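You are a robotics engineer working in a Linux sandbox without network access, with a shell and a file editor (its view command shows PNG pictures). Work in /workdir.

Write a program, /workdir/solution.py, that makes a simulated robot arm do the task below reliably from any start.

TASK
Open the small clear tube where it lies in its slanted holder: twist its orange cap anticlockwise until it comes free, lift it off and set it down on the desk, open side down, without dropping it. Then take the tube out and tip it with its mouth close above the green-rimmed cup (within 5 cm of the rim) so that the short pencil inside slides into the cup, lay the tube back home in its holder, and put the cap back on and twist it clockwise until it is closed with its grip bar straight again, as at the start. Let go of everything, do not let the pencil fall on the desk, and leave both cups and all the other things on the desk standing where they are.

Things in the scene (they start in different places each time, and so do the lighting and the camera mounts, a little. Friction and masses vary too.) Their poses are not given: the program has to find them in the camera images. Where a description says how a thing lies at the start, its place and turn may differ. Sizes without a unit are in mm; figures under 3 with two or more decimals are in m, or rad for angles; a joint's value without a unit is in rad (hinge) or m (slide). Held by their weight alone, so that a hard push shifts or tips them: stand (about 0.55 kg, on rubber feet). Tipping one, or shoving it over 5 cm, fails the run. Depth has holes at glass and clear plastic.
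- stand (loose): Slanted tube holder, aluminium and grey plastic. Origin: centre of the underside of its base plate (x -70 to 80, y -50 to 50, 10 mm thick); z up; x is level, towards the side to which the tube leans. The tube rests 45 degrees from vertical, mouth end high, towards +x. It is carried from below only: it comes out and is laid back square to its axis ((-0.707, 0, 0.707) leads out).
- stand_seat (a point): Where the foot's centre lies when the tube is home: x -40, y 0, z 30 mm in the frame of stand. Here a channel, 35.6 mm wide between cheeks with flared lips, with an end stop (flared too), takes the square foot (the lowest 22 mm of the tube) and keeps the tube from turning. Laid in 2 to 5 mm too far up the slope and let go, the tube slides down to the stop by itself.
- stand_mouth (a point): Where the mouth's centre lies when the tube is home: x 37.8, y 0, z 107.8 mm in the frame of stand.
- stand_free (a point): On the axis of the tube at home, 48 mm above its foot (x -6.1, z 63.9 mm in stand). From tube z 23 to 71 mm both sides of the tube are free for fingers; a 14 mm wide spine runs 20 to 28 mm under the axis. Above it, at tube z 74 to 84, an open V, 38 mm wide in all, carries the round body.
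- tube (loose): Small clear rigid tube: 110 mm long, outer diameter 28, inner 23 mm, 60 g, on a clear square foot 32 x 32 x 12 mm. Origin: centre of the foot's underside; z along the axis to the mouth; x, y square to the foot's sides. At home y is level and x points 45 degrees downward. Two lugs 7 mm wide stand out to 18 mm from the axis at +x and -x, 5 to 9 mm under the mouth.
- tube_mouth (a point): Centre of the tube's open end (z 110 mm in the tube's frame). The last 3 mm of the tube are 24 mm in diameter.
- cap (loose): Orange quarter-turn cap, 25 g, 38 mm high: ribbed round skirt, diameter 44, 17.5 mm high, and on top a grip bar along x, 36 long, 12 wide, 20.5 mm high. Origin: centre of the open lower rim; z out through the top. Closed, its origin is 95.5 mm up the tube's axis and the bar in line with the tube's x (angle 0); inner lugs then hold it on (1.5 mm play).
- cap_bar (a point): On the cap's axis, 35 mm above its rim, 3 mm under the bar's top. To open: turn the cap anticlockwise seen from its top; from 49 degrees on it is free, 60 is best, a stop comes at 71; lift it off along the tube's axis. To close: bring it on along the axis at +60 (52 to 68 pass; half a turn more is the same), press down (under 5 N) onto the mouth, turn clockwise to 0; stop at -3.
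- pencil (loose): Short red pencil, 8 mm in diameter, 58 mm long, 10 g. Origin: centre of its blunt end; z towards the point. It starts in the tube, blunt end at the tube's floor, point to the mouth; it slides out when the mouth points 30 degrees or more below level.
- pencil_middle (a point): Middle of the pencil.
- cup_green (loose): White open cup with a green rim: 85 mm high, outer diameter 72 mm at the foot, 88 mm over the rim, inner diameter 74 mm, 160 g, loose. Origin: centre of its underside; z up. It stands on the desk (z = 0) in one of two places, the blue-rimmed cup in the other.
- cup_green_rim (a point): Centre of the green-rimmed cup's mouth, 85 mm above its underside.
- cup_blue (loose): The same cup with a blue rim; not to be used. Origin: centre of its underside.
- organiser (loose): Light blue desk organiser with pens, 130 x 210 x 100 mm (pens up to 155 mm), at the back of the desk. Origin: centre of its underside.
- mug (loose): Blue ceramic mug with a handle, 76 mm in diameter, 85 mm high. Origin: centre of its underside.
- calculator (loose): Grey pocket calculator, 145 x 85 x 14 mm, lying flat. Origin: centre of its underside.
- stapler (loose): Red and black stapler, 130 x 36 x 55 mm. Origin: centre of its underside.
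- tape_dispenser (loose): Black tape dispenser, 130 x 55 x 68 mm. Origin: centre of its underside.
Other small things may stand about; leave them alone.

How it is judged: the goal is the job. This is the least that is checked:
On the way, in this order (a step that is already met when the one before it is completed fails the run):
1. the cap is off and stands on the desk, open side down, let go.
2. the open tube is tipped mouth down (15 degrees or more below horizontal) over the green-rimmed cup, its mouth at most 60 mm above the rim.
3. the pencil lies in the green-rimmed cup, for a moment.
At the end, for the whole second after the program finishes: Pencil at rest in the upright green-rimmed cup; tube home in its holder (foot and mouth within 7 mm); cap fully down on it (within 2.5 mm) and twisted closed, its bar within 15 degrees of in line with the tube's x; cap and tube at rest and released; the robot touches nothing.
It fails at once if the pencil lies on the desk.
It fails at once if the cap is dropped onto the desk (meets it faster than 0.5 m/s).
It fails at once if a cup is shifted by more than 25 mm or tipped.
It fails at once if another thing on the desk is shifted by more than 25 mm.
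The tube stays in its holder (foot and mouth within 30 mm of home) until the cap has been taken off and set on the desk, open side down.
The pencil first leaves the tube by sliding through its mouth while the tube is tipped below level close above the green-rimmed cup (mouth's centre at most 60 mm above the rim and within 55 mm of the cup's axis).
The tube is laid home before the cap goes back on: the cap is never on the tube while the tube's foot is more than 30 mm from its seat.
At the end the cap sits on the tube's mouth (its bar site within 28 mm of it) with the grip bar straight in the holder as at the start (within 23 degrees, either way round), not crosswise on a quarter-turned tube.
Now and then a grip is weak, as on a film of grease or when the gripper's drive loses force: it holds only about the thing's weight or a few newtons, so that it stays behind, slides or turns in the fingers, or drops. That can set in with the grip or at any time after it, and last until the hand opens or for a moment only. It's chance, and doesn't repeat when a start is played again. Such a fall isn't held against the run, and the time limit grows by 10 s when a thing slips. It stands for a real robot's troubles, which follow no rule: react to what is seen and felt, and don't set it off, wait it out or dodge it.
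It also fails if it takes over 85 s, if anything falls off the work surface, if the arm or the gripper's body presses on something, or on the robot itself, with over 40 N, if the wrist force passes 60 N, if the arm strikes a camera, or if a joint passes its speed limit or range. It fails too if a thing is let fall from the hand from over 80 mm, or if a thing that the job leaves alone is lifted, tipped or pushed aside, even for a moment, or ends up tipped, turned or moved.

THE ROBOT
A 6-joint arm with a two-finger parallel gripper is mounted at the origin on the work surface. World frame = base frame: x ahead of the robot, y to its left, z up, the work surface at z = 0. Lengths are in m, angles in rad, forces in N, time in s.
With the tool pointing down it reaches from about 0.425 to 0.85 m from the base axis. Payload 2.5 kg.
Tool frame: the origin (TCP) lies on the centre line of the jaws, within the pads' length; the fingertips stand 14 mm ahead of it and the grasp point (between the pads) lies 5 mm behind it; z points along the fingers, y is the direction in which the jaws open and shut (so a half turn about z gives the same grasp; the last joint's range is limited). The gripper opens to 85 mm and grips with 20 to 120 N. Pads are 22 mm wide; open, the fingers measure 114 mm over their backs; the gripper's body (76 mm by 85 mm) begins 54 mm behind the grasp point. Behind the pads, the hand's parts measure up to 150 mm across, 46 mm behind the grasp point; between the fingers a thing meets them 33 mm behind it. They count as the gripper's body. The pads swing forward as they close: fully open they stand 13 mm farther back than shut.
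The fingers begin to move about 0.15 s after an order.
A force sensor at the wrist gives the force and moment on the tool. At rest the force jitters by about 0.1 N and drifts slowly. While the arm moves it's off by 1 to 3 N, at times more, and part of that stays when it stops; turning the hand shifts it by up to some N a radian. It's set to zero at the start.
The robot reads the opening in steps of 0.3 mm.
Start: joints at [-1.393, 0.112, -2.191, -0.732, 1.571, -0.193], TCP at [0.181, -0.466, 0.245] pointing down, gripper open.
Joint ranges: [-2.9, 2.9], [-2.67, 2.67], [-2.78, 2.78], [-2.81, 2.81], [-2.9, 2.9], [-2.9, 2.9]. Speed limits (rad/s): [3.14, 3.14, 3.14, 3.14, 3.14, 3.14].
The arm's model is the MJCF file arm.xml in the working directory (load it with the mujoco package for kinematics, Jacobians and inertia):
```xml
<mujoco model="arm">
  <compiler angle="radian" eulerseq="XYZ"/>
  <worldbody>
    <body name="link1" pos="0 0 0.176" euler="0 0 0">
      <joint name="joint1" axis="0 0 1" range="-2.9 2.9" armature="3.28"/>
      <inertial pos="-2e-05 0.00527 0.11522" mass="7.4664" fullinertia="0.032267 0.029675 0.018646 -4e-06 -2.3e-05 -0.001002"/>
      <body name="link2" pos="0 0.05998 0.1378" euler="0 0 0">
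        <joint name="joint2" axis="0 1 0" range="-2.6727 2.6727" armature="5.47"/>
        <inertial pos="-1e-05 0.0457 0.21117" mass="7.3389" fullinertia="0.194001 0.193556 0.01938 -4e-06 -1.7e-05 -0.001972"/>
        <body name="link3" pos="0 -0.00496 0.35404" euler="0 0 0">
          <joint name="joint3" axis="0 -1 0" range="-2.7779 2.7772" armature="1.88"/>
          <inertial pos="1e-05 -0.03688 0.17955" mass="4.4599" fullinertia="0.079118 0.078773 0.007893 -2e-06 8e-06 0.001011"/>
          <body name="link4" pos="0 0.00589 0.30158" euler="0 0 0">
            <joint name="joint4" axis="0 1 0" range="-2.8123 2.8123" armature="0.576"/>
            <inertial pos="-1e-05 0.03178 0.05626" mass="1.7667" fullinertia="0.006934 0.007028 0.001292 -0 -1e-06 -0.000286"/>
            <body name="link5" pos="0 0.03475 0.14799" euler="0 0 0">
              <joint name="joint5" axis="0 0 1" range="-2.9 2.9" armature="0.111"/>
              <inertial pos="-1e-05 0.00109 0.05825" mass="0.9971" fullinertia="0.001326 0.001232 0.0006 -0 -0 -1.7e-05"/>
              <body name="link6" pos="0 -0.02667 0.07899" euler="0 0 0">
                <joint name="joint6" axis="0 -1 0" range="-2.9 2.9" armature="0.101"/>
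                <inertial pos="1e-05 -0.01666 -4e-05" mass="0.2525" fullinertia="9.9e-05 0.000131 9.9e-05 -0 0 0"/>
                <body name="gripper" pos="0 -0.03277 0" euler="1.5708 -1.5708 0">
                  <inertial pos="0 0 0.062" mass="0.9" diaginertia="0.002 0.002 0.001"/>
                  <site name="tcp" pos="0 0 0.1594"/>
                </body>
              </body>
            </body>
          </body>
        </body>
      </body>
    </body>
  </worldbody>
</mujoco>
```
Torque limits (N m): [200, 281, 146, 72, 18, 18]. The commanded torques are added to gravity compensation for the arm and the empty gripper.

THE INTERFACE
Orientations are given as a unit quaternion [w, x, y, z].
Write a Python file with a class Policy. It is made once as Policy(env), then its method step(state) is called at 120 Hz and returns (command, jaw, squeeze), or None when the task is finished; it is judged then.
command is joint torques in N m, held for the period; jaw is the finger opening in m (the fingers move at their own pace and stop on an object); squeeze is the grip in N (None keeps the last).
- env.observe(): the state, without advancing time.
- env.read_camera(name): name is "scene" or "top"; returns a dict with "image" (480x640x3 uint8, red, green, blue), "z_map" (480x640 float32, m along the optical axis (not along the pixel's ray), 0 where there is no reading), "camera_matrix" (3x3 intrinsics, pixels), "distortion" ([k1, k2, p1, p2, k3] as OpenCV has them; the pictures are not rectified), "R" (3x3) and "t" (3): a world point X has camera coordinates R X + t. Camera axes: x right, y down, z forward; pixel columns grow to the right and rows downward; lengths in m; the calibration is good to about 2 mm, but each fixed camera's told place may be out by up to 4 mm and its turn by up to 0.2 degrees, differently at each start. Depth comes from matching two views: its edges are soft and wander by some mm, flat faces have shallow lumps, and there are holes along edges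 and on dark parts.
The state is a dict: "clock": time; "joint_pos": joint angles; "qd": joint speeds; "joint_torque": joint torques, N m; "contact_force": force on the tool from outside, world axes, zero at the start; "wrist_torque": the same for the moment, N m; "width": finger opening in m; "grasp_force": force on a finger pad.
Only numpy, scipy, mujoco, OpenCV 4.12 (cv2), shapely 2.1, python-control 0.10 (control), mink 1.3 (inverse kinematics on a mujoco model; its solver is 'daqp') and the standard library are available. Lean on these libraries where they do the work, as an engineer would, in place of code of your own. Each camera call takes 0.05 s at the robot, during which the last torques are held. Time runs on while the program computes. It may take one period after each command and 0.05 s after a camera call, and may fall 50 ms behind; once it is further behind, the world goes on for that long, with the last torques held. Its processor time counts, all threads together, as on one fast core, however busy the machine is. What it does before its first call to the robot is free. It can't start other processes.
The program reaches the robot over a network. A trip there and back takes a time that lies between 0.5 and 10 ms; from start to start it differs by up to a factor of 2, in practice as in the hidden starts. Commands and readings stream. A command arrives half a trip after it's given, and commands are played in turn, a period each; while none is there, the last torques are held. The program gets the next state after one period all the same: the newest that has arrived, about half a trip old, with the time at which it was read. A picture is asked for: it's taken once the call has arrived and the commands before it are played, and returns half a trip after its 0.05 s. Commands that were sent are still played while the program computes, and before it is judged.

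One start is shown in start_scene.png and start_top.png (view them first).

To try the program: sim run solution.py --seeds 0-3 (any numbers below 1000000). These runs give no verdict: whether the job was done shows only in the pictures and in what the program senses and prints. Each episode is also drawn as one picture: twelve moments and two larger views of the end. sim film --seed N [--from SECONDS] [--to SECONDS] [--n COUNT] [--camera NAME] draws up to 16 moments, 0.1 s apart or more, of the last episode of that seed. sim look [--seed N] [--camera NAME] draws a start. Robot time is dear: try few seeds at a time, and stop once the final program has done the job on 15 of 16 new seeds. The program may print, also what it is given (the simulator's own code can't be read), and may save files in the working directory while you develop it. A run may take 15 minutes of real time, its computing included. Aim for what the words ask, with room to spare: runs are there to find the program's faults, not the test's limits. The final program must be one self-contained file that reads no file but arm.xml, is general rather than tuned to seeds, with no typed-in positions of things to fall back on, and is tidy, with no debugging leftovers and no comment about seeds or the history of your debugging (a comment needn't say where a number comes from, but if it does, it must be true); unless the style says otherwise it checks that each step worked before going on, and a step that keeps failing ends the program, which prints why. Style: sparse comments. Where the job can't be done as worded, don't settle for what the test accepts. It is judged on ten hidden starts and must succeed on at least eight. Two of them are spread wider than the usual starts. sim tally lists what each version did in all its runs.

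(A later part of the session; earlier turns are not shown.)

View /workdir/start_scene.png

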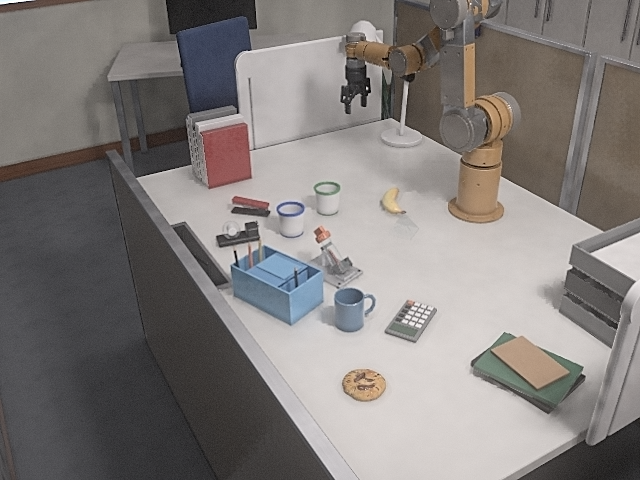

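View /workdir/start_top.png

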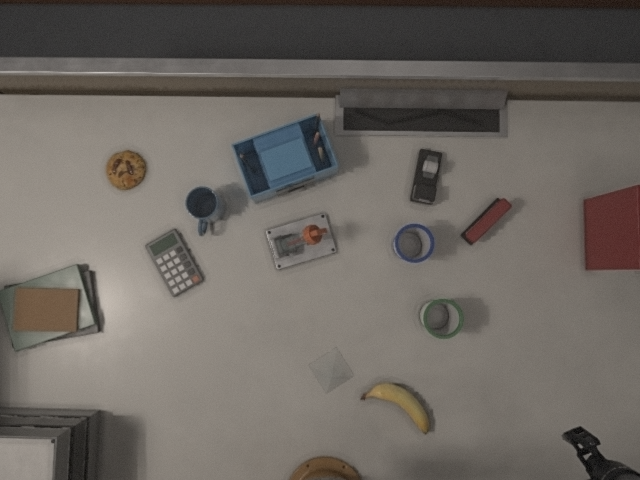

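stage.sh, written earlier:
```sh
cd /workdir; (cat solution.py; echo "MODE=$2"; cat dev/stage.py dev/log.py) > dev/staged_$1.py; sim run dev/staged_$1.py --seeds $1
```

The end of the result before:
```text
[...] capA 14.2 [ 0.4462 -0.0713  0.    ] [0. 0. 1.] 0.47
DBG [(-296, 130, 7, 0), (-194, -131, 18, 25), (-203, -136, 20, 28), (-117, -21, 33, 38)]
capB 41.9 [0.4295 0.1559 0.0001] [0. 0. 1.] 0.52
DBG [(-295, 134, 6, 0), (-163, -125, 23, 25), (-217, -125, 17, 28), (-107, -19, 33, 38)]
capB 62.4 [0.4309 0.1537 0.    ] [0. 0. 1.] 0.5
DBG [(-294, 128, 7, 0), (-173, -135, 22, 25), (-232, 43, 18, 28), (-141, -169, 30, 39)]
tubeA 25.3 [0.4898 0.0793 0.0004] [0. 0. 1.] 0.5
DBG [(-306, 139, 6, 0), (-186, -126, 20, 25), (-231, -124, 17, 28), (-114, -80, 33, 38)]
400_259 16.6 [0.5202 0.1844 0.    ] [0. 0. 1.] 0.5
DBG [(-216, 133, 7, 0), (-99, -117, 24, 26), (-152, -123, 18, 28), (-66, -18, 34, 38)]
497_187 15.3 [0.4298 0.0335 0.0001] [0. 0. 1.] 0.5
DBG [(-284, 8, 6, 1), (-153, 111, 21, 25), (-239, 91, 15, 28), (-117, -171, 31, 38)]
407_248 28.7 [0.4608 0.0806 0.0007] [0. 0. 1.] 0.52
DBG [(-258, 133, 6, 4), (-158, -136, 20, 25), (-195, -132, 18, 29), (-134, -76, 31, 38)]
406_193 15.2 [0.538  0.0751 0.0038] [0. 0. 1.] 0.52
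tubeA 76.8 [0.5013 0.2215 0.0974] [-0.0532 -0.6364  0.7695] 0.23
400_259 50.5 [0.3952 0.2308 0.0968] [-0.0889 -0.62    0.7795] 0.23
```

```bash
cd /workdir; python - <<'E'
import sys;sys.path.insert(0,'dev');from ed import edit
edit('b_vision.py',('''            pose = outline.search([on_tube @ turn("z", a) for a in np.arange(-60, 91, 30) * DEG])''',
'''            pose = outline.search([on_tube @ turn("z", a) for a in np.arange(-60, 91, 30) * DEG], "xyzZ")'''),
("    def search(","def cap_outline",'''    def search(self, guesses, free="xyzXYZ"):
        rough = [self.fit(guess, free, 90) for guess in sorted(guesses, key=self.score)[-4:]]
        return self.fit(max(rough, key=lambda r: r[1])[0], free)[0]


'''))
edit('e_task.py',
('''    def grip_cap_on_tube(self):
        """Feel for the skirt and for the bar, which the first time also tells the holder's exact place."""''','''    def feel_cap_on_tube(self):
        """Feel for the skirt and the bar, which the first time also tells the holder's exact place.

        Returns the cap's angle, or None if it hung loose on the mouth and now stands on the desk."""'''),
("        return angle\n\n    def regrip",'''        elif early > 0.004:
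            self.say("the cap hangs loose on the mouth")
            yield from self.line(self.on_cap(grip, angle, early))
            yield from self.grip(BAR_WIDTH)
            self.take("cap", grip, CAP_SPHERES)
            yield from self.line(self.on_cap(grip, angle, self.cap_lift), speed=0.07)
            yield from self.set_cap_down(grip)
            return None
        return angle

    def regrip'''),
("        angle = yield from self.grip_cap_on_tube()\n        yield from self.twist(angle, CAP_FREE)","        angle = yield from self.feel_cap_on_tube()\n        if angle is None:\n            return\n        yield from self.twist(angle, CAP_FREE)"),
("        if self.cap_on_tube:\n            angle = yield from self.grip_cap_on_tube()\n        else:","        angle = (yield from self.feel_cap_on_tube()) if self.cap_on_tube else None\n        if angle is None:"),
('''        return best_of(options, "the tube cannot be tipped over the cup")''','''        return best_of(options, "the tube cannot be tipped over the cup") if options or self.tube_home else None'''),
("        yield from self.travel(pouring(self.cup, azimuth, POUR_START) @ grip)\n","        if azimuth is None:\n            return grip\n        yield from self.travel(pouring(self.cup, azimuth, POUR_START) @ grip)\n"),
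("        yield from self.line(shift(z=0.045) @ self.hand)\n        if self.tube_home:","        if self.hand[2, 3] < 0.06:\n            yield from self.line(shift(z=0.045) @ self.hand)\n        if self.tube_home:"),
)
E
sh build.sh; (sim run dev/logged.py --seeds 119 > /tmp/o1;  sh dev/stage.sh 3 "('cap',90,110)" >/tmp/o2; sh dev/stage.sh 8 "('tube',-150,88,55,0.035)" > /tmp/o3); cat /tmp/o[123]
```

```text
seed 119: ran (9.41 s)
  peaks (forces smoothed over 0.04 s; joint_speed as a share of its limit): {'wrist_N': 1.94, 'joint_speed': 0.64}
  printed:
      0.0 s  holder at [0.437 0.151], -115 degrees; green cup at [ 0.566 -0.343]
    log 437_151
      5.7 s  DBG touch 2.6 2.3 pitch 0.41 -0.28 0.028
      8.1 s  giving up: a pose is beyond a joint's range
seed 119 drawn, picture: /workdir/pics/film_27_119.png
1 run
seed 3: ran (53.43 s, 0.41 s of it while the program computed)
  peaks (forces smoothed over 0.04 s; joint_speed as a share of its limit): {'wrist_N': 4.53, 'joint_speed': 0.73}
  printed:
      0.0 s  holder at [0.443 0.102], -103 degrees; green cup at [ 0.518 -0.296]
    log 442_101
      5.3 s  DBG touch -1.5 -0.9 pitch 0.00 0.00 0.028
      7.4 s  DBG held cap 1.3 6.2 [0.46 0.45] 5 6
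      9.9 s  DBG cap down -0.2
     13.4 s  DBG cap 1.2 0.5 [0.77 0.73] 4
     13.4 s  DBG tube 2.5 0.6 [0.89 0.57] 6
     13.4 s  the cap stands on the desk
     13.4 s  the pencil is in the cup and the tube is home
     19.5 s  DBG cap down -0.3
     20.3 s  STAGE gap 0.015095082987520034
     28.3 s  STAGE cap on side [ 0.438 -0.075  0.027] [ 0.73  0.59 -0.34]
     28.3 s  staged
     32.0 s  DBG tube 2.6 0.4 [0.9  0.83] 9
    DBG [(-254, 138, 13, 1), (-170, -93, 24, 26), (-311, 38, 10, 28), (-126, -37, 37, 39)]
     32.0 s  tube at [0.451 0.142 0.03 ] along [-0.16 -0.69  0.71], cap at [ 0.445 -0.069  0.028] along [ 0.62  0.49 -0.62]
    DBG [(-252, 127, 10, 0), (-122, -140, 28, 25), (-181, 43, 24, 28), (-73, -84, 40, 38)]
     47.5 s  DBG held cap 1.8 9.1 [0.43 0.46] 7 5
     49.2 s  DBG cap on -0.0
     51.8 s  DBG cap 2.0 3.9 [0.64 0.7 ] 4
     51.8 s  the cap is closed
seed 3 drawn, picture: /workdir/pics/film_28_3.png
1 run
seed 8: ran (62.74 s, 0.26 s of it while the program computed)
  peaks (forces smoothed over 0.04 s; joint_speed as a share of its limit): {'wrist_N': 5.2, 'joint_speed': 0.73}
  printed:
      0.0 s  holder at [0.43  0.156], -79 degrees; green cup at [ 0.62  -0.121]
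    log 429_156
      5.5 s  DBG touch -0.4 -0.5 pitch 0.00 0.00 0.028
      7.7 s  DBG held cap 1.1 1.2 [0.44 0.34] 2 2
     10.4 s  DBG cap down -0.2
     13.7 s  DBG cap 0.8 2.8 [0.74 0.67] 4
     13.7 s  DBG tube 0.9 0.8 [0.9  0.69] 6
     13.7 s  the cap stands on the desk
     15.7 s  DBG tube side -0.6
     18.0 s  STAGE drop tube [0.628 0.122 0.057] [-0.87 -0.5   0.03]
     18.9 s  the thing has slipped from the fingers
     20.0 s  DBG tube 14.6 40.6 [-0.89 -0.27] 359
     21.9 s  DBG tube 30.6 41.8 [-0.89 -0.18] 466
     21.9 s  DBG cap 1.1 2.1 [0.74 0.66] 3
     21.9 s  tube at [0.64  0.097 0.018] along [-0.89 -0.45 -0.03], cap at [ 0.445 -0.01   0.   ] along [0. 0. 1.]
     26.8 s  DBG held tube 0.6 0.6 [0.45 0.39] 1 -0
     28.4 s  DBG held tube 1.5 0.5 [0.   0.65] 8 5
     34.6 s  DBG held tube 2.4 1.0 [0.83 0.57] 19 9
     36.6 s  DBG tube short 2.4
     37.6 s  DBG tube 1.1 0.9 [0.92 0.77] 9
     37.8 s  DBG pencil 0.0571 -0.0015 cup 0.128 False
     37.8 s  the pencil is in the cup and the tube is home
     41.1 s  the tube lies a quarter turn off
     41.1 s  the fingers closed to 33 mm instead of 36
     42.0 s  DBG tube 1.1 0.6 [0.91 0.8 ] 10
     42.0 s  DBG cap 1.1 1.0 [0.   0.67] 1
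     44.0 s  DBG tube 1.1 1.0 [0.91 0.8 ] 10
     44.0 s  DBG cap 1.4 0.3 [0.74 0.67] 4
     44.0 s  tube at [0.421 0.195 0.03 ] along [ 0.14 -0.69  0.71], cap at [ 0.445 -0.01   0.   ] along [0. 0. 1.]
     46.4 s  the tube lies a quarter turn off
     46.4 s  the fingers closed to 33 mm instead of 36
     47.4 s  DBG tube 1.0 0.7 [0.9  0.81] 8
     47.4 s  DBG cap 1.1 1.0 [0.   0.67] 1
     48.9 s  DBG tube 1.0 0.9 [0.92 0.8 ] 9
     48.9 s  DBG cap 1.1 2.1 [0.73 0.67] 3
     48.9 s  tube at [0.421 0.195 0.03 ] along [ 0.14 -0.69  0.71], cap at [ 0.445 -0.01   0.   ] along [0. 0. 1.]
     51.4 s  the tube lies a quarter turn off
     51.4 s  the fingers closed to 33 mm instead of 36
     52.3 s  DBG tube 1.0 0.7 [0.9  0.81] 9
     52.3 s  DBG cap 0.4 3.5 [0.   0.68] 1
     53.9 s  DBG tube 1.0 0.9 [0.91 0.81] 9
     53.9 s  DBG cap 1.1 2.3 [0.73 0.67] 3
     53.9 s  tube at [0.421 0.195 0.03 ] along [ 0.14 -0.69  0.71], cap at [ 0.445 -0.01   0.   ] along [0. 0. 1.]
     56.2 s  the tube lies a quarter turn off
     56.2 s  the fingers closed to 33 mm instead of 36
     57.2 s  DBG tube 0.9 0.8 [0.9  0.81] 9
     57.2 s  DBG cap 1.0 4.9 [0.   0.68] 1
     58.7 s  DBG tube 1.0 1.0 [0.9 0.8] 8
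     58.7 s  DBG cap 1.1 2.1 [0.74 0.66] 3
     58.7 s  tube at [0.421 0.195 0.03 ] along [ 0.14 -0.69  0.71], cap at [ 0.445 -0.01   0.   ] along [0. 0. 1.]
     61.1 s  the tube lies a quarter turn off
     61.1 s  the fingers closed to 33 mm instead of 36
     61.4 s  giving up: five tries, and still not so that the cap is closed
seed 8 drawn, picture: /workdir/pics/film_29_8.png
1 run
```

```bash
cd /workdir; python - <<'E'
import sys;sys.path.insert(0,'dev');from ed import edit
edit('c_arm.py',('''    def ik(self, pose):
        """Closed form for the start's branch: elbow up, wrist pointing outward."""''','''    def ik(self, pose, give=0.0):
        """Closed form for the start's branch; the elbow may stay up to `give` short, at its stop."""'''),
("        q2 = np.arctan2(a, b) - np.arctan2(self.FORE * np.sin(elbow), self.UPPER + self.FORE * bend)","        if elbow < self.limits[2] + give:\n            elbow = min(elbow, self.limits[2])\n        q2 = np.arctan2(a, b) - np.arctan2(self.FORE * np.sin(elbow), self.UPPER + self.FORE * np.cos(elbow))"))
edit('d_motion.py',("[self.arm.ik(p) for p in poses], axis=0)).max()","[self.arm.ik(p, ELBOW_GIVE) for p in poses], axis=0)).max()"),
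("self.arm.ik(path(ease(i / steps)))","self.arm.ik(path(ease(i / steps)), ELBOW_GIVE)"),
("            self.q = self.arm.ik(shift(*(covered * direction)) @ start)\n            yield\n","            self.q = self.arm.ik(shift(*(covered * direction)) @ start, ELBOW_GIVE)\n            yield\n"),
("self.arm.ik(shift(*(covered * direction)) @ start)\n                self.arm.rest()","self.arm.ik(shift(*(covered * direction)) @ start, ELBOW_GIVE)\n                self.arm.rest()"),
("SQUEEZE = 40.0\n","SQUEEZE = 40.0\nELBOW_GIVE = 0.06\n"),
("abs(self.width - size) < 0.003:\n                self.held = size","-0.004 < self.width - size < 0.003:\n                self.held = self.width"),
("self.width < self.held - 0.005:\n            raise","self.width < self.held - 0.004:\n            raise"),("(self.held and self.width < self.held - 0.005)","(self.held and self.width < self.held - 0.004)"))
edit('e_task.py',("self.width > 0.032:","self.width > 0.030:"),("self.grip(0.036)","self.grip(0.0345)"),
("            if self.width < BAR_WIDTH + 0.006:\n                yield from self.release(BAR_WIDTH + 0.012)\n","            jaw = BAR_WIDTH + 0.012 + 0.025 * lean\n            if self.width < jaw - 0.006:\n                yield from self.release(jaw)\n"))
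E
sh build.sh; (sim run dev/logged.py --seeds 119 > /tmp/o1;  sh dev/stage.sh 6 "('cap',0,100)" >/tmp/o2; sh dev/stage.sh 8 "('tube',-150,88,55,0.035)" > /tmp/o3); cat /tmp/o[123]
```

```text
seed 119: ran (55.65 s, 0.06 s of it while the program computed)
  peaks (forces smoothed over 0.04 s; joint_speed as a share of its limit): {'wrist_N': 6.61, 'joint_speed': 0.73}
  printed:
      0.0 s  holder at [0.437 0.151], -115 degrees; green cup at [ 0.566 -0.343]
    log 437_151
      5.8 s  DBG touch 2.6 2.3 pitch 0.41 -0.28 0.028
     12.9 s  DBG held cap 1.7 4.3 [0.52 0.51] 11 11
     15.3 s  DBG cap down 1.4
     18.5 s  DBG cap 1.5 1.3 [0.74 0.63] 7
     18.5 s  DBG tube 1.4 0.3 [0.89 0.43] 3
     18.5 s  the cap stands on the desk
     20.5 s  DBG tube side -0.2
     21.8 s  DBG held tube 0.7 1.6 [0.78 0.33] 3 1
     23.8 s  DBG held tube 3.3 2.0 [0.06 0.42] 13 10
     28.8 s  DBG held tube 0.8 2.0 [0.79 0.34] 5 2
     30.9 s  DBG tube short 0.5
     31.8 s  DBG tube 3.8 0.4 [0.89 0.45] 6
     32.0 s  DBG pencil 0.0312 -0.0025 cup 0.061 False
     32.0 s  the pencil is in the cup and the tube is home
     40.0 s  DBG held cap 1.0 3.6 [0.5  0.51] 4 4
     41.2 s  DBG held cap 0.6 1.7 [0.51 0.46] 2 2
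     41.2 s  DBG cap on 10.4
     42.9 s  DBG cap on 1.4
     51.9 s  DBG cap 1.9 5.7 [0.18 0.45] 8
     54.0 s  DBG cap 1.0 1.9 [0.64 0.53] 3
     54.0 s  the cap is closed
seed 119 drawn, picture: /workdir/pics/film_30_119.png
1 run
seed 6: ran (52.09 s, 0.38 s of it while the program computed)
  peaks (forces smoothed over 0.04 s; joint_speed as a share of its limit): {'wrist_N': 4.24, 'joint_speed': 0.74}
  printed:
      0.0 s  holder at [0.564 0.1  ], -120 degrees; green cup at [ 0.634 -0.087]
    log 564_99
      5.7 s  DBG touch -1.7 -0.2 pitch 0.00 0.00 0.028
      7.8 s  DBG held cap 1.3 3.4 [0.39 0.53] 7 7
     10.1 s  DBG cap down -0.2
     13.8 s  DBG cap 1.4 0.2 [0.74 0.01] 3
     13.8 s  DBG tube 1.3 1.3 [0.9  0.36] 8
     13.8 s  the cap stands on the desk
     13.8 s  the pencil is in the cup and the tube is home
     20.1 s  DBG cap down -0.3
     20.9 s  STAGE gap -0.007850640117091162
     28.3 s  STAGE cap on side [ 0.478 -0.048  0.025] [-0.37  0.91 -0.17]
     28.3 s  staged
     31.7 s  DBG tube 2.2 0.5 [0.9  0.89] 8
    DBG [(54, 14, 36, 7), (-182, 112, 9, 26), (37, 119, 37, 35), (207, -47, 68, 38)]
     31.7 s  tube at [0.585 0.136 0.03 ] along [-0.35 -0.61  0.71], cap at [ 0.476 -0.048  0.026] along [-0.36  0.91 -0.19]
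    DBG [(-224, 68, 7, 3), (-148, -9, 17, 25), (-162, -17, 20, 29), (-104, -176, 29, 38)]
     46.2 s  DBG held cap 2.2 3.7 [0.42 0.53] 10 9
     48.0 s  DBG cap on -0.0
     50.5 s  DBG cap 2.7 3.6 [0.64 0.62] 13
     50.5 s  the cap is closed
seed 6 drawn, picture: /workdir/pics/film_31_6.png
1 run
seed 8: ran (68.83 s, 0.12 s of it while the program computed)
  peaks (forces smoothed over 0.04 s; joint_speed as a share of its limit): {'wrist_N': 6.39, 'joint_speed': 0.73}
  printed:
      0.0 s  holder at [0.43  0.156], -79 degrees; green cup at [ 0.62  -0.121]
    log 429_156
      5.5 s  DBG touch -0.4 -0.5 pitch 0.00 0.00 0.028
      7.6 s  DBG held cap 0.8 1.5 [0.43 0.35] 2 2
     10.4 s  DBG cap down -0.2
     13.6 s  DBG cap 1.1 2.2 [0.75 0.67] 3
     13.6 s  DBG tube 0.9 0.7 [0.9  0.69] 6
     13.6 s  the cap stands on the desk
     15.7 s  DBG tube side -0.6
     17.9 s  STAGE drop tube [0.628 0.122 0.057] [-0.87 -0.5   0.03]
     18.8 s  the thing has slipped from the fingers
     20.0 s  DBG tube 22.0 41.2 [-0.86 -0.22] 377
     21.8 s  DBG tube 25.8 41.4 [-0.92 -0.19] 455
     21.8 s  DBG cap 0.9 1.8 [0.75 0.66] 3
     21.8 s  tube at [0.64  0.097 0.018] along [-0.89 -0.45 -0.03], cap at [ 0.445 -0.01   0.   ] along [0. 0. 1.]
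     26.7 s  DBG held tube 0.5 0.7 [0.42 0.42] 1 0
     28.3 s  DBG held tube 1.3 0.9 [0.   0.65] 8 6
     34.5 s  DBG held tube 2.7 1.3 [0.83 0.58] 18 10
     36.5 s  DBG tube short 2.3
     37.5 s  DBG tube 0.9 0.9 [0.91 0.76] 12
     37.7 s  DBG pencil 0.0571 -0.0021 cup 0.127 False
     37.7 s  the pencil is in the cup and the tube is home
     41.0 s  the tube lies a quarter turn off
     49.3 s  DBG held cap 1.6 0.2 [0.41 0.36] 8 8
     50.0 s  DBG cap on 17.6
     50.6 s  DBG cap on 17.3
     51.2 s  DBG cap on 17.2
     51.8 s  DBG cap on 17.2
     52.4 s  DBG cap on 17.1
     52.9 s  DBG cap on 17.1
     53.5 s  DBG cap on 17.2
     53.5 s  the cap does not go on: gripping it afresh on the desk
     56.3 s  DBG cap down -3.1
     62.9 s  DBG held cap 1.9 2.6 [0.44 0.32] 5 4
     64.7 s  DBG cap on -1.3
     67.2 s  DBG cap 2.0 2.0 [0.59 0.64] 15
     67.2 s  the cap is closed
seed 8 drawn, picture: /workdir/pics/film_32_8.png
1 run
```

```bash
cd /workdir; python dev/rd.py 429_156 39.5-45 45-50 54-57; python dev/v4.py 429_156 0,.438,.13,.08 37.7,.438,.13,.08 49.3,.438,.13,.08 62.9,.438,.13,.08 67.2,.438,.13,.08; sim film --seed 8 --from 40.5 --to 45.5 --n 12 --camera top
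```

View /workdir/pics/a.png

View /workdir/pics/b.png

```text
picture: /workdir/pics/part_2_8.png
```

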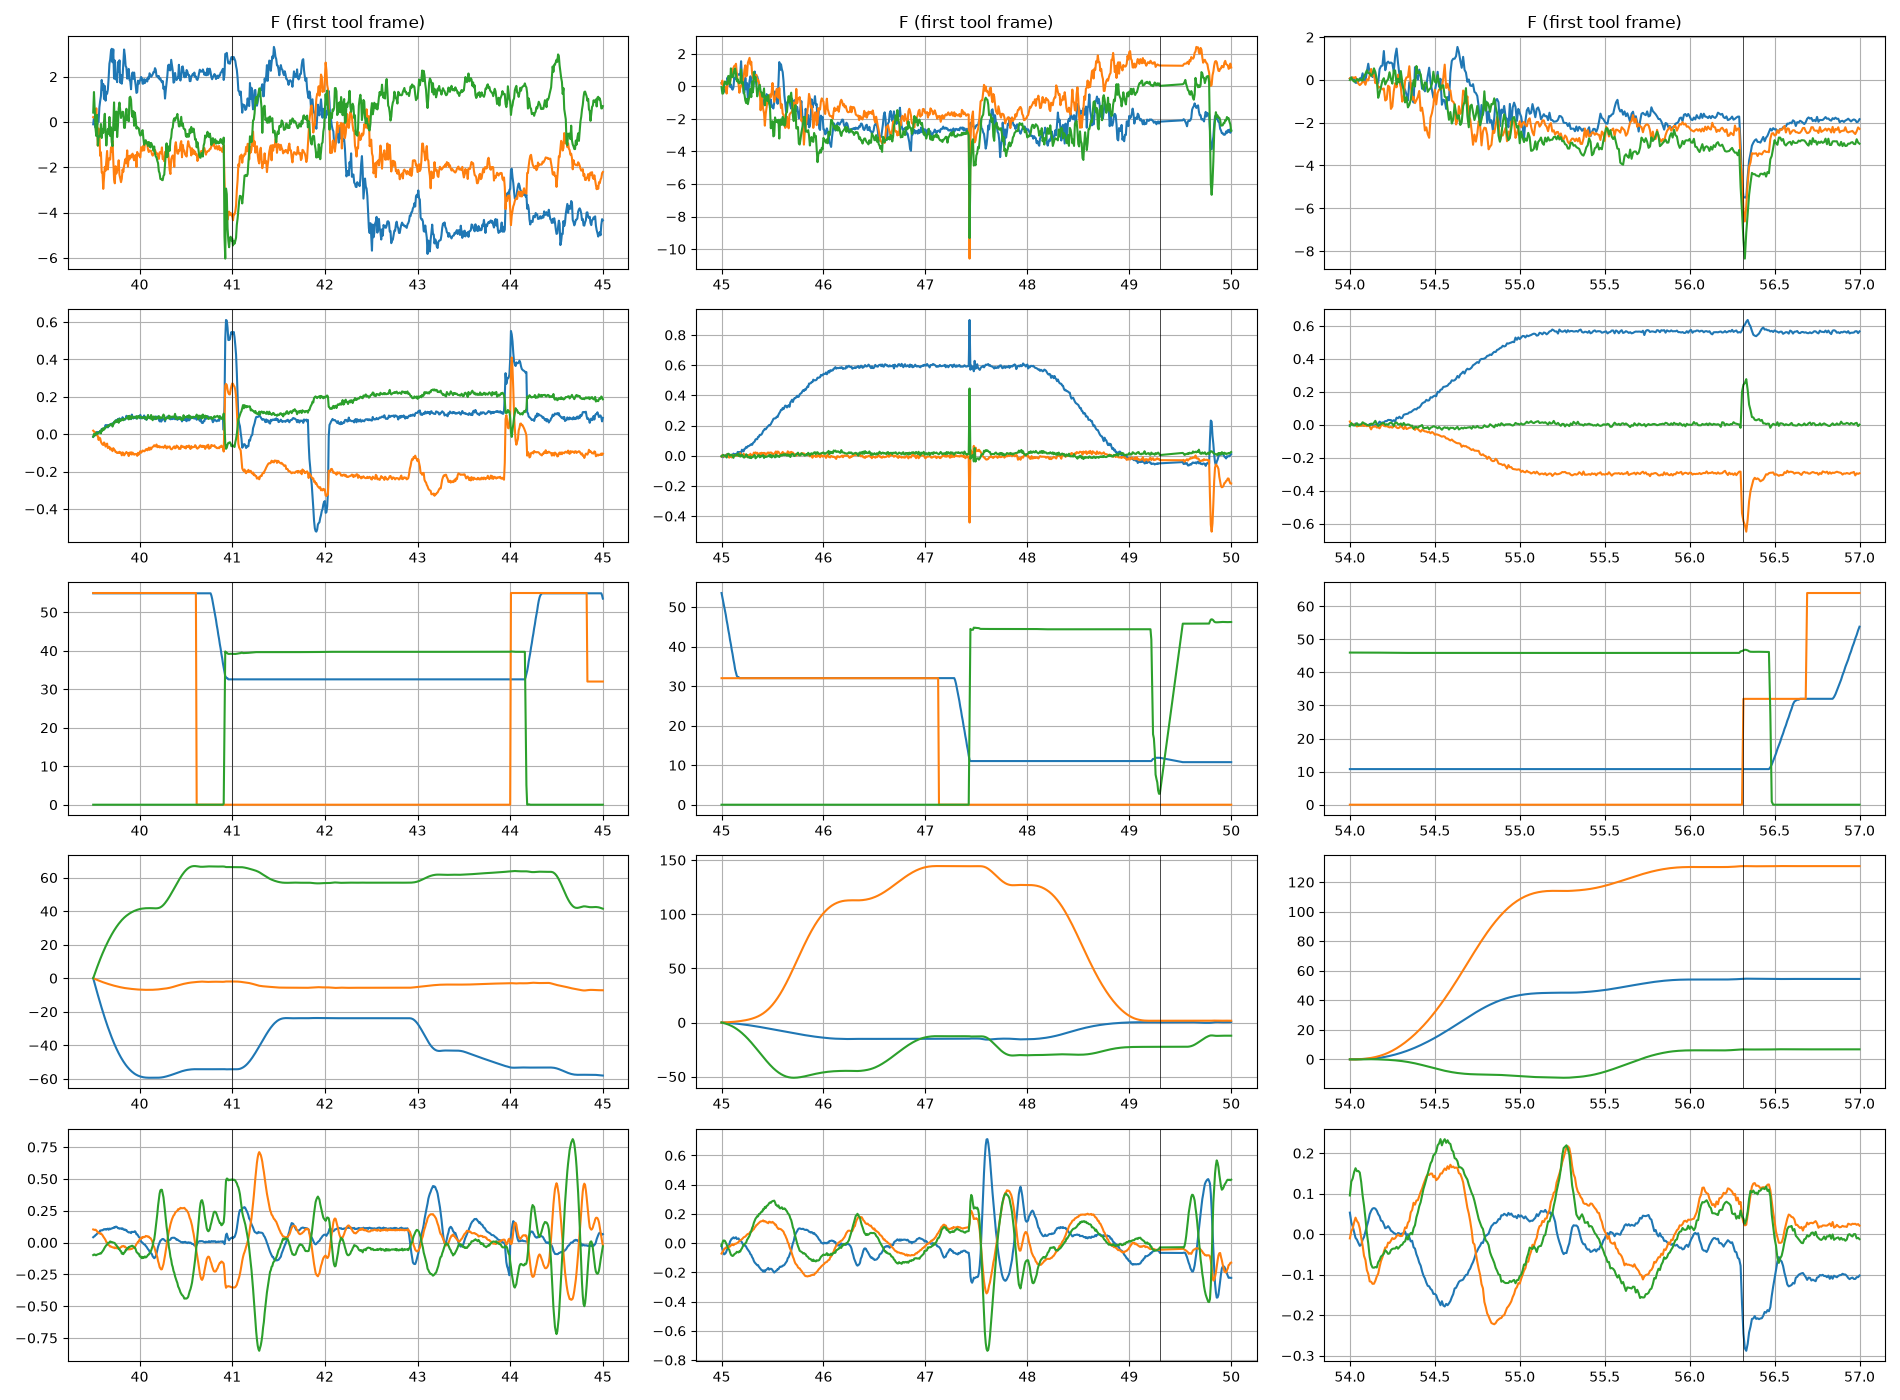

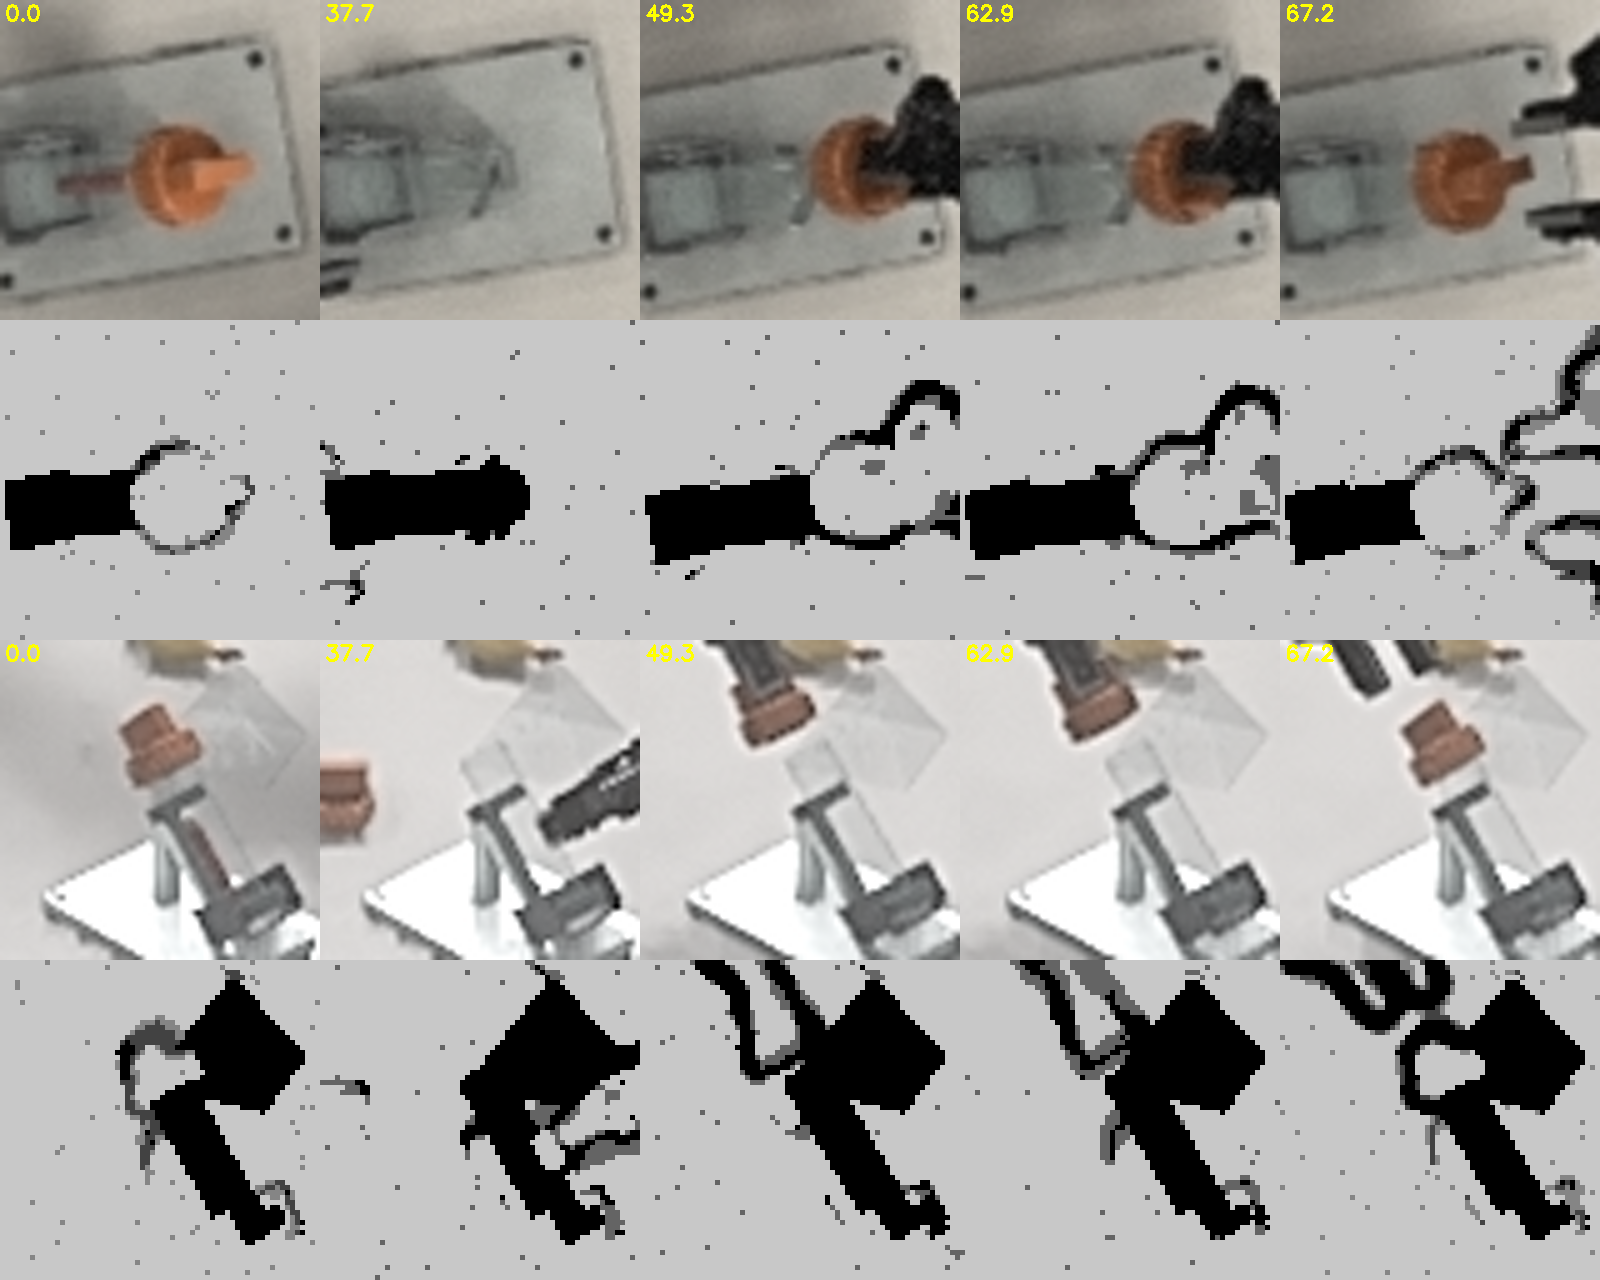

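```bash
cd /workdir; python - <<'E'
import sys;sys.path.insert(0,'dev');from ed import edit
edit('b_vision.py',("def reddened(","def find_cup",'''def reddened(top, earlier, points):
    """How much redder the reddest few of these points have become, leaving out what the arm covers."""
    arm = cv2.dilate(((top.depth > 0) & (top.heights > 0.13)).astype(np.float32), np.ones((11, 11)))
    now, then = (view.sample(view.colours[0], points) for view in (top, earlier))
    return np.sort(np.minimum(now - then, now + 0.01) * (top.sample(arm, points) == 0))[-8:].mean()


'''))
edit('e_task.py',
("        if not top.hidden(self.cup) and reddened","        if reddened"),
("""(norm(beside - self.cap[:3, 3], axis=1) > 0.045)
                        & (top.sample(top.screens(self.cup).astype(np.float32), beside) == 0)]""","(norm(beside - self.cap[:3, 3], axis=1) > 0.05)]"),
("(0.004, 0.032))]","(0.004, 0.046))]"),("((0, 0.004, 0.032), (end, 0.004, 0.032), (end, 0.003, 0.012))","((0, 0.004, 0.046), (end, 0.004, 0.046), (end, 0.003, 0.012))"),
("        for along, across in ((0, 0), (1.6","        self.say(\"the cap does not go on: gr",'''        nudges = list(NUDGES)
        for _ in range(len(NUDGES) + 1):
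            if not nudges or grip[:3, 2] @ self.cap_grip[:3, 2] < 0.9:
                break
            start = self.on_cap(shift(*nudges.pop(0)) @ grip, CAP_FREE, 0.018)
            if self.gap([start], BAR_WIDTH, ignore=self.obstacles) < 0:
                break
            if (yield from self.line(start, speed=0.08, limit=4)):
                yield from self.probe(-self.home[:3, 2], 0.025, speed=0.018, force=2.5)
            lift = (inv(self.cap_seat) @ self.hand @ inv(grip))[2, 3]
            if lift > 0.005:
                grip, before = (yield from self.seen_cap_grip(grip)), grip
                lift = (inv(self.cap_seat) @ self.hand @ inv(grip))[2, 3]
                nudges = nudges if grip is before else list(NUDGES)
            self.say(f"DBG cap on {lift*1e3:.1f}")
            if lift < -0.006:
                break
            if lift < 0.005:
                self.note(cap=self.cap_seat @ turn("z", CAP_FREE))
                yield from self.line(shift(*(0.0003 * self.home[:3, 2])) @ self.hand, least=0.15)
                return True
            yield from self.line(shift(*(0.004 * self.home[:3, 2])) @ self.hand, least=0.2)
'''),
("        yield from self.set_cap_down(grip)\n        self.cap_sure = False\n        return False","        yield from self.set_cap_down(grip)\n        self.cap_sure = False\n        self.note(stand=track_stand((yield from self.look())[0], self.stand))\n        self.note(tube=self.home)\n        return False"),
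("HOVER = shift","NUDGES = np.array([[0, 0], [1.6, 0], [-1.6, 0], [0, 1.4], [0, -1.4], [3.2, 0], [-3.2, 0]]) / 1000\nHOVER = shift"))
E
cat > build.sh <<'E'
cd /workdir; cat src/*.py > dev/full.py; grep -v DBG dev/full.py > solution.py; cat dev/full.py dev/log.py > dev/logged.py
E
sed -i 's/cat solution.py/cat dev\/full.py/' dev/stage.sh
cat > dev/scan.py <<'E'
exec(open('/workdir/dev/rd.py').read().split("if __name__")[0])
from scipy.signal import medfilt
A=Arm()
for n in sys.argv[1:]:
    L=load(n)['log'];g=lambda k:np.array([l[k] for l in L]);t=g('clock');M=g('wrist_torque');P=np.array([A.fk(q)[:3,3] for q in g('joint_pos')])
    hp=norm(M-np.stack([medfilt(M[:,i],21) for i in range(3)],1),axis=1);v=norm(np.gradient(P,t,axis=0),axis=1);qd=abs(g('qd')).max(1);gf=g('grasp_force');w=g('width');jaw=g('jaw')
    def runs(k):
        l,c=ndimage.label(ndimage.binary_closing(k,np.ones(12)));return [np.where(l==i+1)[0] for i in range(c)]
    print(n,'knocks',[(round(t[i[0]],2),round(hp[i].max(),2),round(v[i[0]],2)) for i in runs((hp>.07)&((v>.035)|(qd>.4)))],
      'open-finger touches',[round(t[i[0]],2) for i in runs((gf>.01)&(abs(w-jaw)<.001)&(v>.02))],
      'weak',[(round(t[i[0]],2),round(t[i[-1]]-t[i[0]],2),round(gf[i].min(),1),round(w[i[0]]*1e3)) for i in runs((gf<16)&(jaw==0)&(w>.005)&(np.roll(gf,4)>0)&(np.roll(jaw,30)==0)) if len(i)>3])
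E
sh build.sh; sim run dev/logged.py --seeds 200-207 > /tmp/o1; grep -vE "DBG (tube side|cap down|tube short|touch)" /tmp/o1; python dev/scan.py $(grep "^    log" /tmp/o1 | awk '{print $2}') | sed 's/np.float64//g'
```

```text
seed 200: ran (39.28 s)
  peaks (forces smoothed over 0.04 s; joint_speed as a share of its limit): {'wrist_N': 4.13, 'joint_speed': 0.61}
  printed:
      0.0 s  holder at [0.507 0.208], -114 degrees; green cup at [ 0.479 -0.162]
    log 506_207
      8.0 s  DBG held cap 1.0 0.8 [0.44 0.55] 4 4
     14.3 s  DBG cap 1.2 1.5 [0.79 0.58] 6
     14.3 s  DBG tube 1.4 0.8 [0.85 0.36] 3
     14.3 s  the cap stands on the desk
     17.6 s  DBG held tube 0.5 1.9 [0.69 0.31] 3 -1
     19.6 s  DBG held tube 3.7 0.4 [0.27 0.65] 9 5
     24.5 s  DBG held tube 0.4 1.1 [0.72 0.28] 2 -1
     27.5 s  DBG tube 0.5 0.7 [0.84 0.39] 3
     27.8 s  DBG pencil 0.0481 -0.0013 cup 0.098 False
     27.8 s  the pencil is in the cup and the tube is home
     33.4 s  DBG held cap 1.1 1.7 [0.46 0.53] 5 5
     35.2 s  DBG cap on 0.2
     37.7 s  DBG cap 1.8 3.0 [0.59 0.59] 5
     37.7 s  the cap is closed
seed 201: ran (37.94 s)
  peaks (forces smoothed over 0.04 s; joint_speed as a share of its limit): {'wrist_N': 5.23, 'joint_speed': 0.61}
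  printed:
      0.0 s  holder at [0.463 0.158], -94 degrees; green cup at [ 0.562 -0.295]
    log 462_158
      7.5 s  DBG held cap 0.9 1.8 [0.51 0.41] 3 3
     13.3 s  DBG cap 1.6 4.3 [0.78 0.59] 4
     13.3 s  DBG tube 1.6 0.7 [0.88 0.53] 5
     13.3 s  the cap stands on the desk
     16.6 s  DBG held tube 0.6 0.5 [0.83 0.6 ] 2 -0
     18.5 s  DBG held tube 0.6 4.1 [0.23 0.74] 10 9
     23.4 s  DBG held tube 1.2 0.3 [0.83 0.61] 2 1
     26.4 s  DBG tube 1.8 0.5 [0.88 0.53] 6
     26.7 s  DBG pencil 0.0398 -0.0016 cup 0.086 False
     26.7 s  the pencil is in the cup and the tube is home
     32.0 s  DBG held cap 1.3 1.5 [0.49 0.41] 5 5
     33.8 s  DBG cap on 0.1
     36.3 s  DBG cap 0.8 6.3 [0.67 0.6 ] 4
     36.3 s  the cap is closed
seed 202: ran (36.83 s, 0.05 s of it while the program computed)
  peaks (forces smoothed over 0.04 s; joint_speed as a share of its limit): {'wrist_N': 4.05, 'joint_speed': 0.73}
  printed:
      0.0 s  holder at [0.416 0.224], -84 degrees; green cup at [ 0.441 -0.219]
    log 416_224
      7.9 s  DBG held cap 0.0 0.1 [0.35 0.38] 0 0
     12.7 s  DBG cap 1.2 2.9 [0.72 0.46] 4
     12.7 s  DBG tube 0.8 0.6 [0.88 0.65] 4
     12.7 s  the cap stands on the desk
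     15.0 s  weak grip: gripping again
     16.7 s  DBG held tube 0.4 0.1 [0.82 0.65] 1 0
     18.5 s  DBG held tube 3.2 3.1 [0.23 0.82] 13 14
     23.3 s  DBG held tube 0.3 0.2 [0.84 0.66] 1 1
     26.4 s  DBG tube 0.5 0.6 [0.88 0.67] 2
     26.6 s  DBG pencil 0.0509 -0.0029 cup 0.115 False
     26.6 s  the pencil is in the cup and the tube is home
     30.9 s  DBG held cap 1.2 0.5 [0.38 0.39] 5 5
     32.7 s  DBG cap on 0.1
     35.2 s  DBG cap 1.4 2.4 [0.54 0.66] 2
     35.2 s  the cap is closed
seed 203: ran (41.3 s)
  peaks (forces smoothed over 0.04 s; joint_speed as a share of its limit): {'wrist_N': 3.9, 'joint_speed': 0.62}
  printed:
      0.0 s  holder at [0.548 0.013], -122 degrees; green cup at [ 0.466 -0.178]
    log 547_13
      6.9 s  DBG held cap 1.2 0.6 [0.4  0.45] 2 2
     15.3 s  DBG cap 1.3 0.6 [0.76 0.6 ] 3
     15.3 s  DBG tube 3.2 0.7 [0.9  0.84] 11
     15.3 s  the cap stands on the desk
     20.3 s  DBG held tube 3.3 0.3 [0.78 0.33] 10 1
     21.8 s  DBG held tube 1.8 2.9 [0.26 0.65] 2 -1
     26.2 s  DBG held tube 1.6 0.0 [0.79 0.33] 4 -0
     29.3 s  DBG tube 2.5 0.2 [0.9  0.39] 10
     29.5 s  DBG pencil 0.0497 -0.0019 cup 0.127 False
     29.5 s  the pencil is in the cup and the tube is home
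     35.4 s  DBG held cap 1.1 3.3 [0.41 0.46] 5 5
     37.2 s  DBG cap on 0.2
     39.7 s  DBG cap 1.0 0.9 [0.6  0.53] 3
     39.7 s  the cap is closed
seed 204: ran (41.98 s)
  peaks (forces smoothed over 0.04 s; joint_speed as a share of its limit): {'wrist_N': 4.14, 'joint_speed': 0.61}
  printed:
      0.0 s  holder at [0.521 0.093], -92 degrees; green cup at [ 0.525 -0.25 ]
    log 521_92
      7.5 s  DBG held cap 2.5 0.1 [0.45 0.4 ] 11 11
      7.5 s  the cap has moved in the fingers by 3 mm and 0 degrees
      9.0 s  the cap is not held well enough to be carried
     10.0 s  DBG tube 2.2 1.3 [0.58 0.71] 7
     10.0 s  DBG cap 1.9 2.4 [0.7  0.63] 8
     13.7 s  DBG held cap 0.3 1.9 [0.44 0.41] 1 2
     19.1 s  DBG cap 1.1 3.4 [0.75 0.69] 3
     19.1 s  DBG tube 0.3 0.5 [0.9  0.54] 2
     19.1 s  the cap stands on the desk
     22.4 s  DBG held tube 1.2 0.9 [0.81 0.61] 4 2
     23.9 s  DBG held tube 1.1 2.5 [0.29 0.76] 4 5
     28.4 s  DBG held tube 2.0 1.3 [0.85 0.61] 8 4
     31.5 s  DBG tube 0.8 0.4 [0.92 0.51] 3
     31.7 s  DBG pencil 0.0554 -0.0030 cup 0.113 False
     31.7 s  the pencil is in the cup and the tube is home
     36.1 s  DBG held cap 0.8 2.4 [0.46 0.4 ] 3 4
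     37.9 s  DBG cap on 0.1
     40.4 s  DBG cap 1.8 0.6 [0.65 0.69] 4
     40.4 s  the cap is closed
seed 205: ran (37.6 s)
  peaks (forces smoothed over 0.04 s; joint_speed as a share of its limit): {'wrist_N': 4.56, 'joint_speed': 0.61}
  printed:
      0.0 s  holder at [0.526 0.225], -89 degrees; green cup at [ 0.505 -0.2  ]
    log 525_224
      7.8 s  DBG held cap 1.6 2.7 [0.41 0.53] 8 8
     13.2 s  DBG cap 0.9 3.3 [0.78 0.67] 4
     13.2 s  DBG tube 1.1 0.3 [0.89 0.62] 4
     13.2 s  the cap stands on the desk
     16.5 s  DBG held tube 1.6 0.5 [0.86 0.63] 7 6
     18.7 s  DBG held tube 4.3 4.8 [0.25 0.69] 3 1
     24.0 s  DBG held tube 0.9 0.5 [0.88 0.64] 6 4
     27.1 s  DBG tube 1.2 0.2 [0.89 0.61] 5
     27.3 s  DBG pencil 0.0524 -0.0014 cup 0.104 False
     27.3 s  the pencil is in the cup and the tube is home
     31.7 s  DBG held cap 2.0 1.1 [0.41 0.51] 11 10
     33.5 s  DBG cap on -0.1
     36.0 s  DBG cap 1.3 0.1 [0.59 0.66] 5
     36.0 s  the cap is closed
seed 206: ran (35.91 s)
  peaks (forces smoothed over 0.04 s; joint_speed as a share of its limit): {'wrist_N': 3.74, 'joint_speed': 0.61}
  printed:
      0.0 s  holder at [0.598 0.014], -105 degrees; green cup at [ 0.619 -0.144]
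    log 597_13
      7.4 s  DBG held cap 0.5 3.9 [0.37 0.42] 2 2
     12.9 s  DBG cap 0.4 4.1 [ 0.74 -0.18] 2
     12.9 s  DBG tube 1.7 1.1 [0.89 0.39] 10
     12.9 s  the cap stands on the desk
     16.2 s  DBG held tube 1.9 0.9 [0.74 0.33] 7 4
     17.5 s  DBG held tube 0.6 1.9 [0.32 0.56] 3 4
     21.8 s  DBG held tube 3.2 4.7 [0.78 0.33] 6 5
     24.8 s  DBG tube 1.3 0.9 [0.89 0.42] 7
     25.1 s  DBG pencil 0.0288 -0.0021 cup 0.056 False
     25.1 s  the pencil is in the cup and the tube is home
     30.0 s  DBG held cap 0.9 3.1 [0.37 0.4 ] 3 4
     31.8 s  DBG cap on 0.2
     34.3 s  DBG cap 2.7 4.4 [0.59 0.52] 6
     34.3 s  the cap is closed
seed 207: ran (37.72 s)
  peaks (forces smoothed over 0.04 s; joint_speed as a share of its limit): {'wrist_N': 4.02, 'joint_speed': 0.61}
  printed:
      0.0 s  holder at [0.409 0.144], -94 degrees; green cup at [ 0.492 -0.227]
    log 409_144
      7.2 s  DBG held cap 1.4 1.0 [0.47 0.47] 6 8
     13.4 s  DBG cap 1.0 0.9 [0.76 0.66] 2
     13.4 s  DBG tube 0.3 0.6 [0.91 0.56] 3
     13.4 s  the cap stands on the desk
     16.8 s  DBG held tube 1.2 0.4 [0.8  0.62] 5 2
     18.3 s  DBG held tube 0.6 1.9 [0.25 0.78] 1 2
     22.8 s  DBG held tube 0.2 0.8 [0.79 0.6 ] 3 -0
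     25.9 s  DBG tube 0.8 1.1 [0.91 0.57] 4
     26.1 s  DBG pencil 0.0481 -0.0017 cup 0.110 False
     26.1 s  the pencil is in the cup and the tube is home
     31.8 s  DBG held cap 1.6 3.7 [0.49 0.5 ] 11 13
     33.5 s  DBG cap on 0.2
     36.1 s  DBG cap 1.3 0.4 [0.65 0.64] 5
     36.1 s  the cap is closed
seed 200 drawn, picture: /workdir/pics/film_40_200.png
seed 201 drawn, picture: /workdir/pics/film_40_201.png
seed 202 drawn, picture: /workdir/pics/film_40_202.png
seed 203 drawn, picture: /workdir/pics/film_40_203.png
seed 204 drawn, picture: /workdir/pics/film_40_204.png
seed 205 drawn, picture: /workdir/pics/film_40_205.png
seed 206 drawn, picture: /workdir/pics/film_40_206.png
seed 207 drawn, picture: /workdir/pics/film_40_207.png
8 run
506_207 knocks [] open-finger touches [(5.7)] weak []
462_158 knocks [((21.34), (0.1), (0.03))] open-finger touches [] weak []
416_224 knocks [] open-finger touches [] weak []
547_13 knocks [((24.58), (0.1), (0.04))] open-finger touches [(4.67)] weak []
521_92 knocks [((26.73), (0.1), (0.04))] open-finger touches [(5.19)] weak [((6.69), (0.17), (2.1), 12)]
525_224 knocks [((21.44), (0.07), (0.08))] open-finger touches [] weak []
597_13 knocks [((20.32), (0.09), (0.04))] open-finger touches [] weak []
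409_144 knocks [((21.11), (0.09), (0.04))] open-finger touches [] weak []
```

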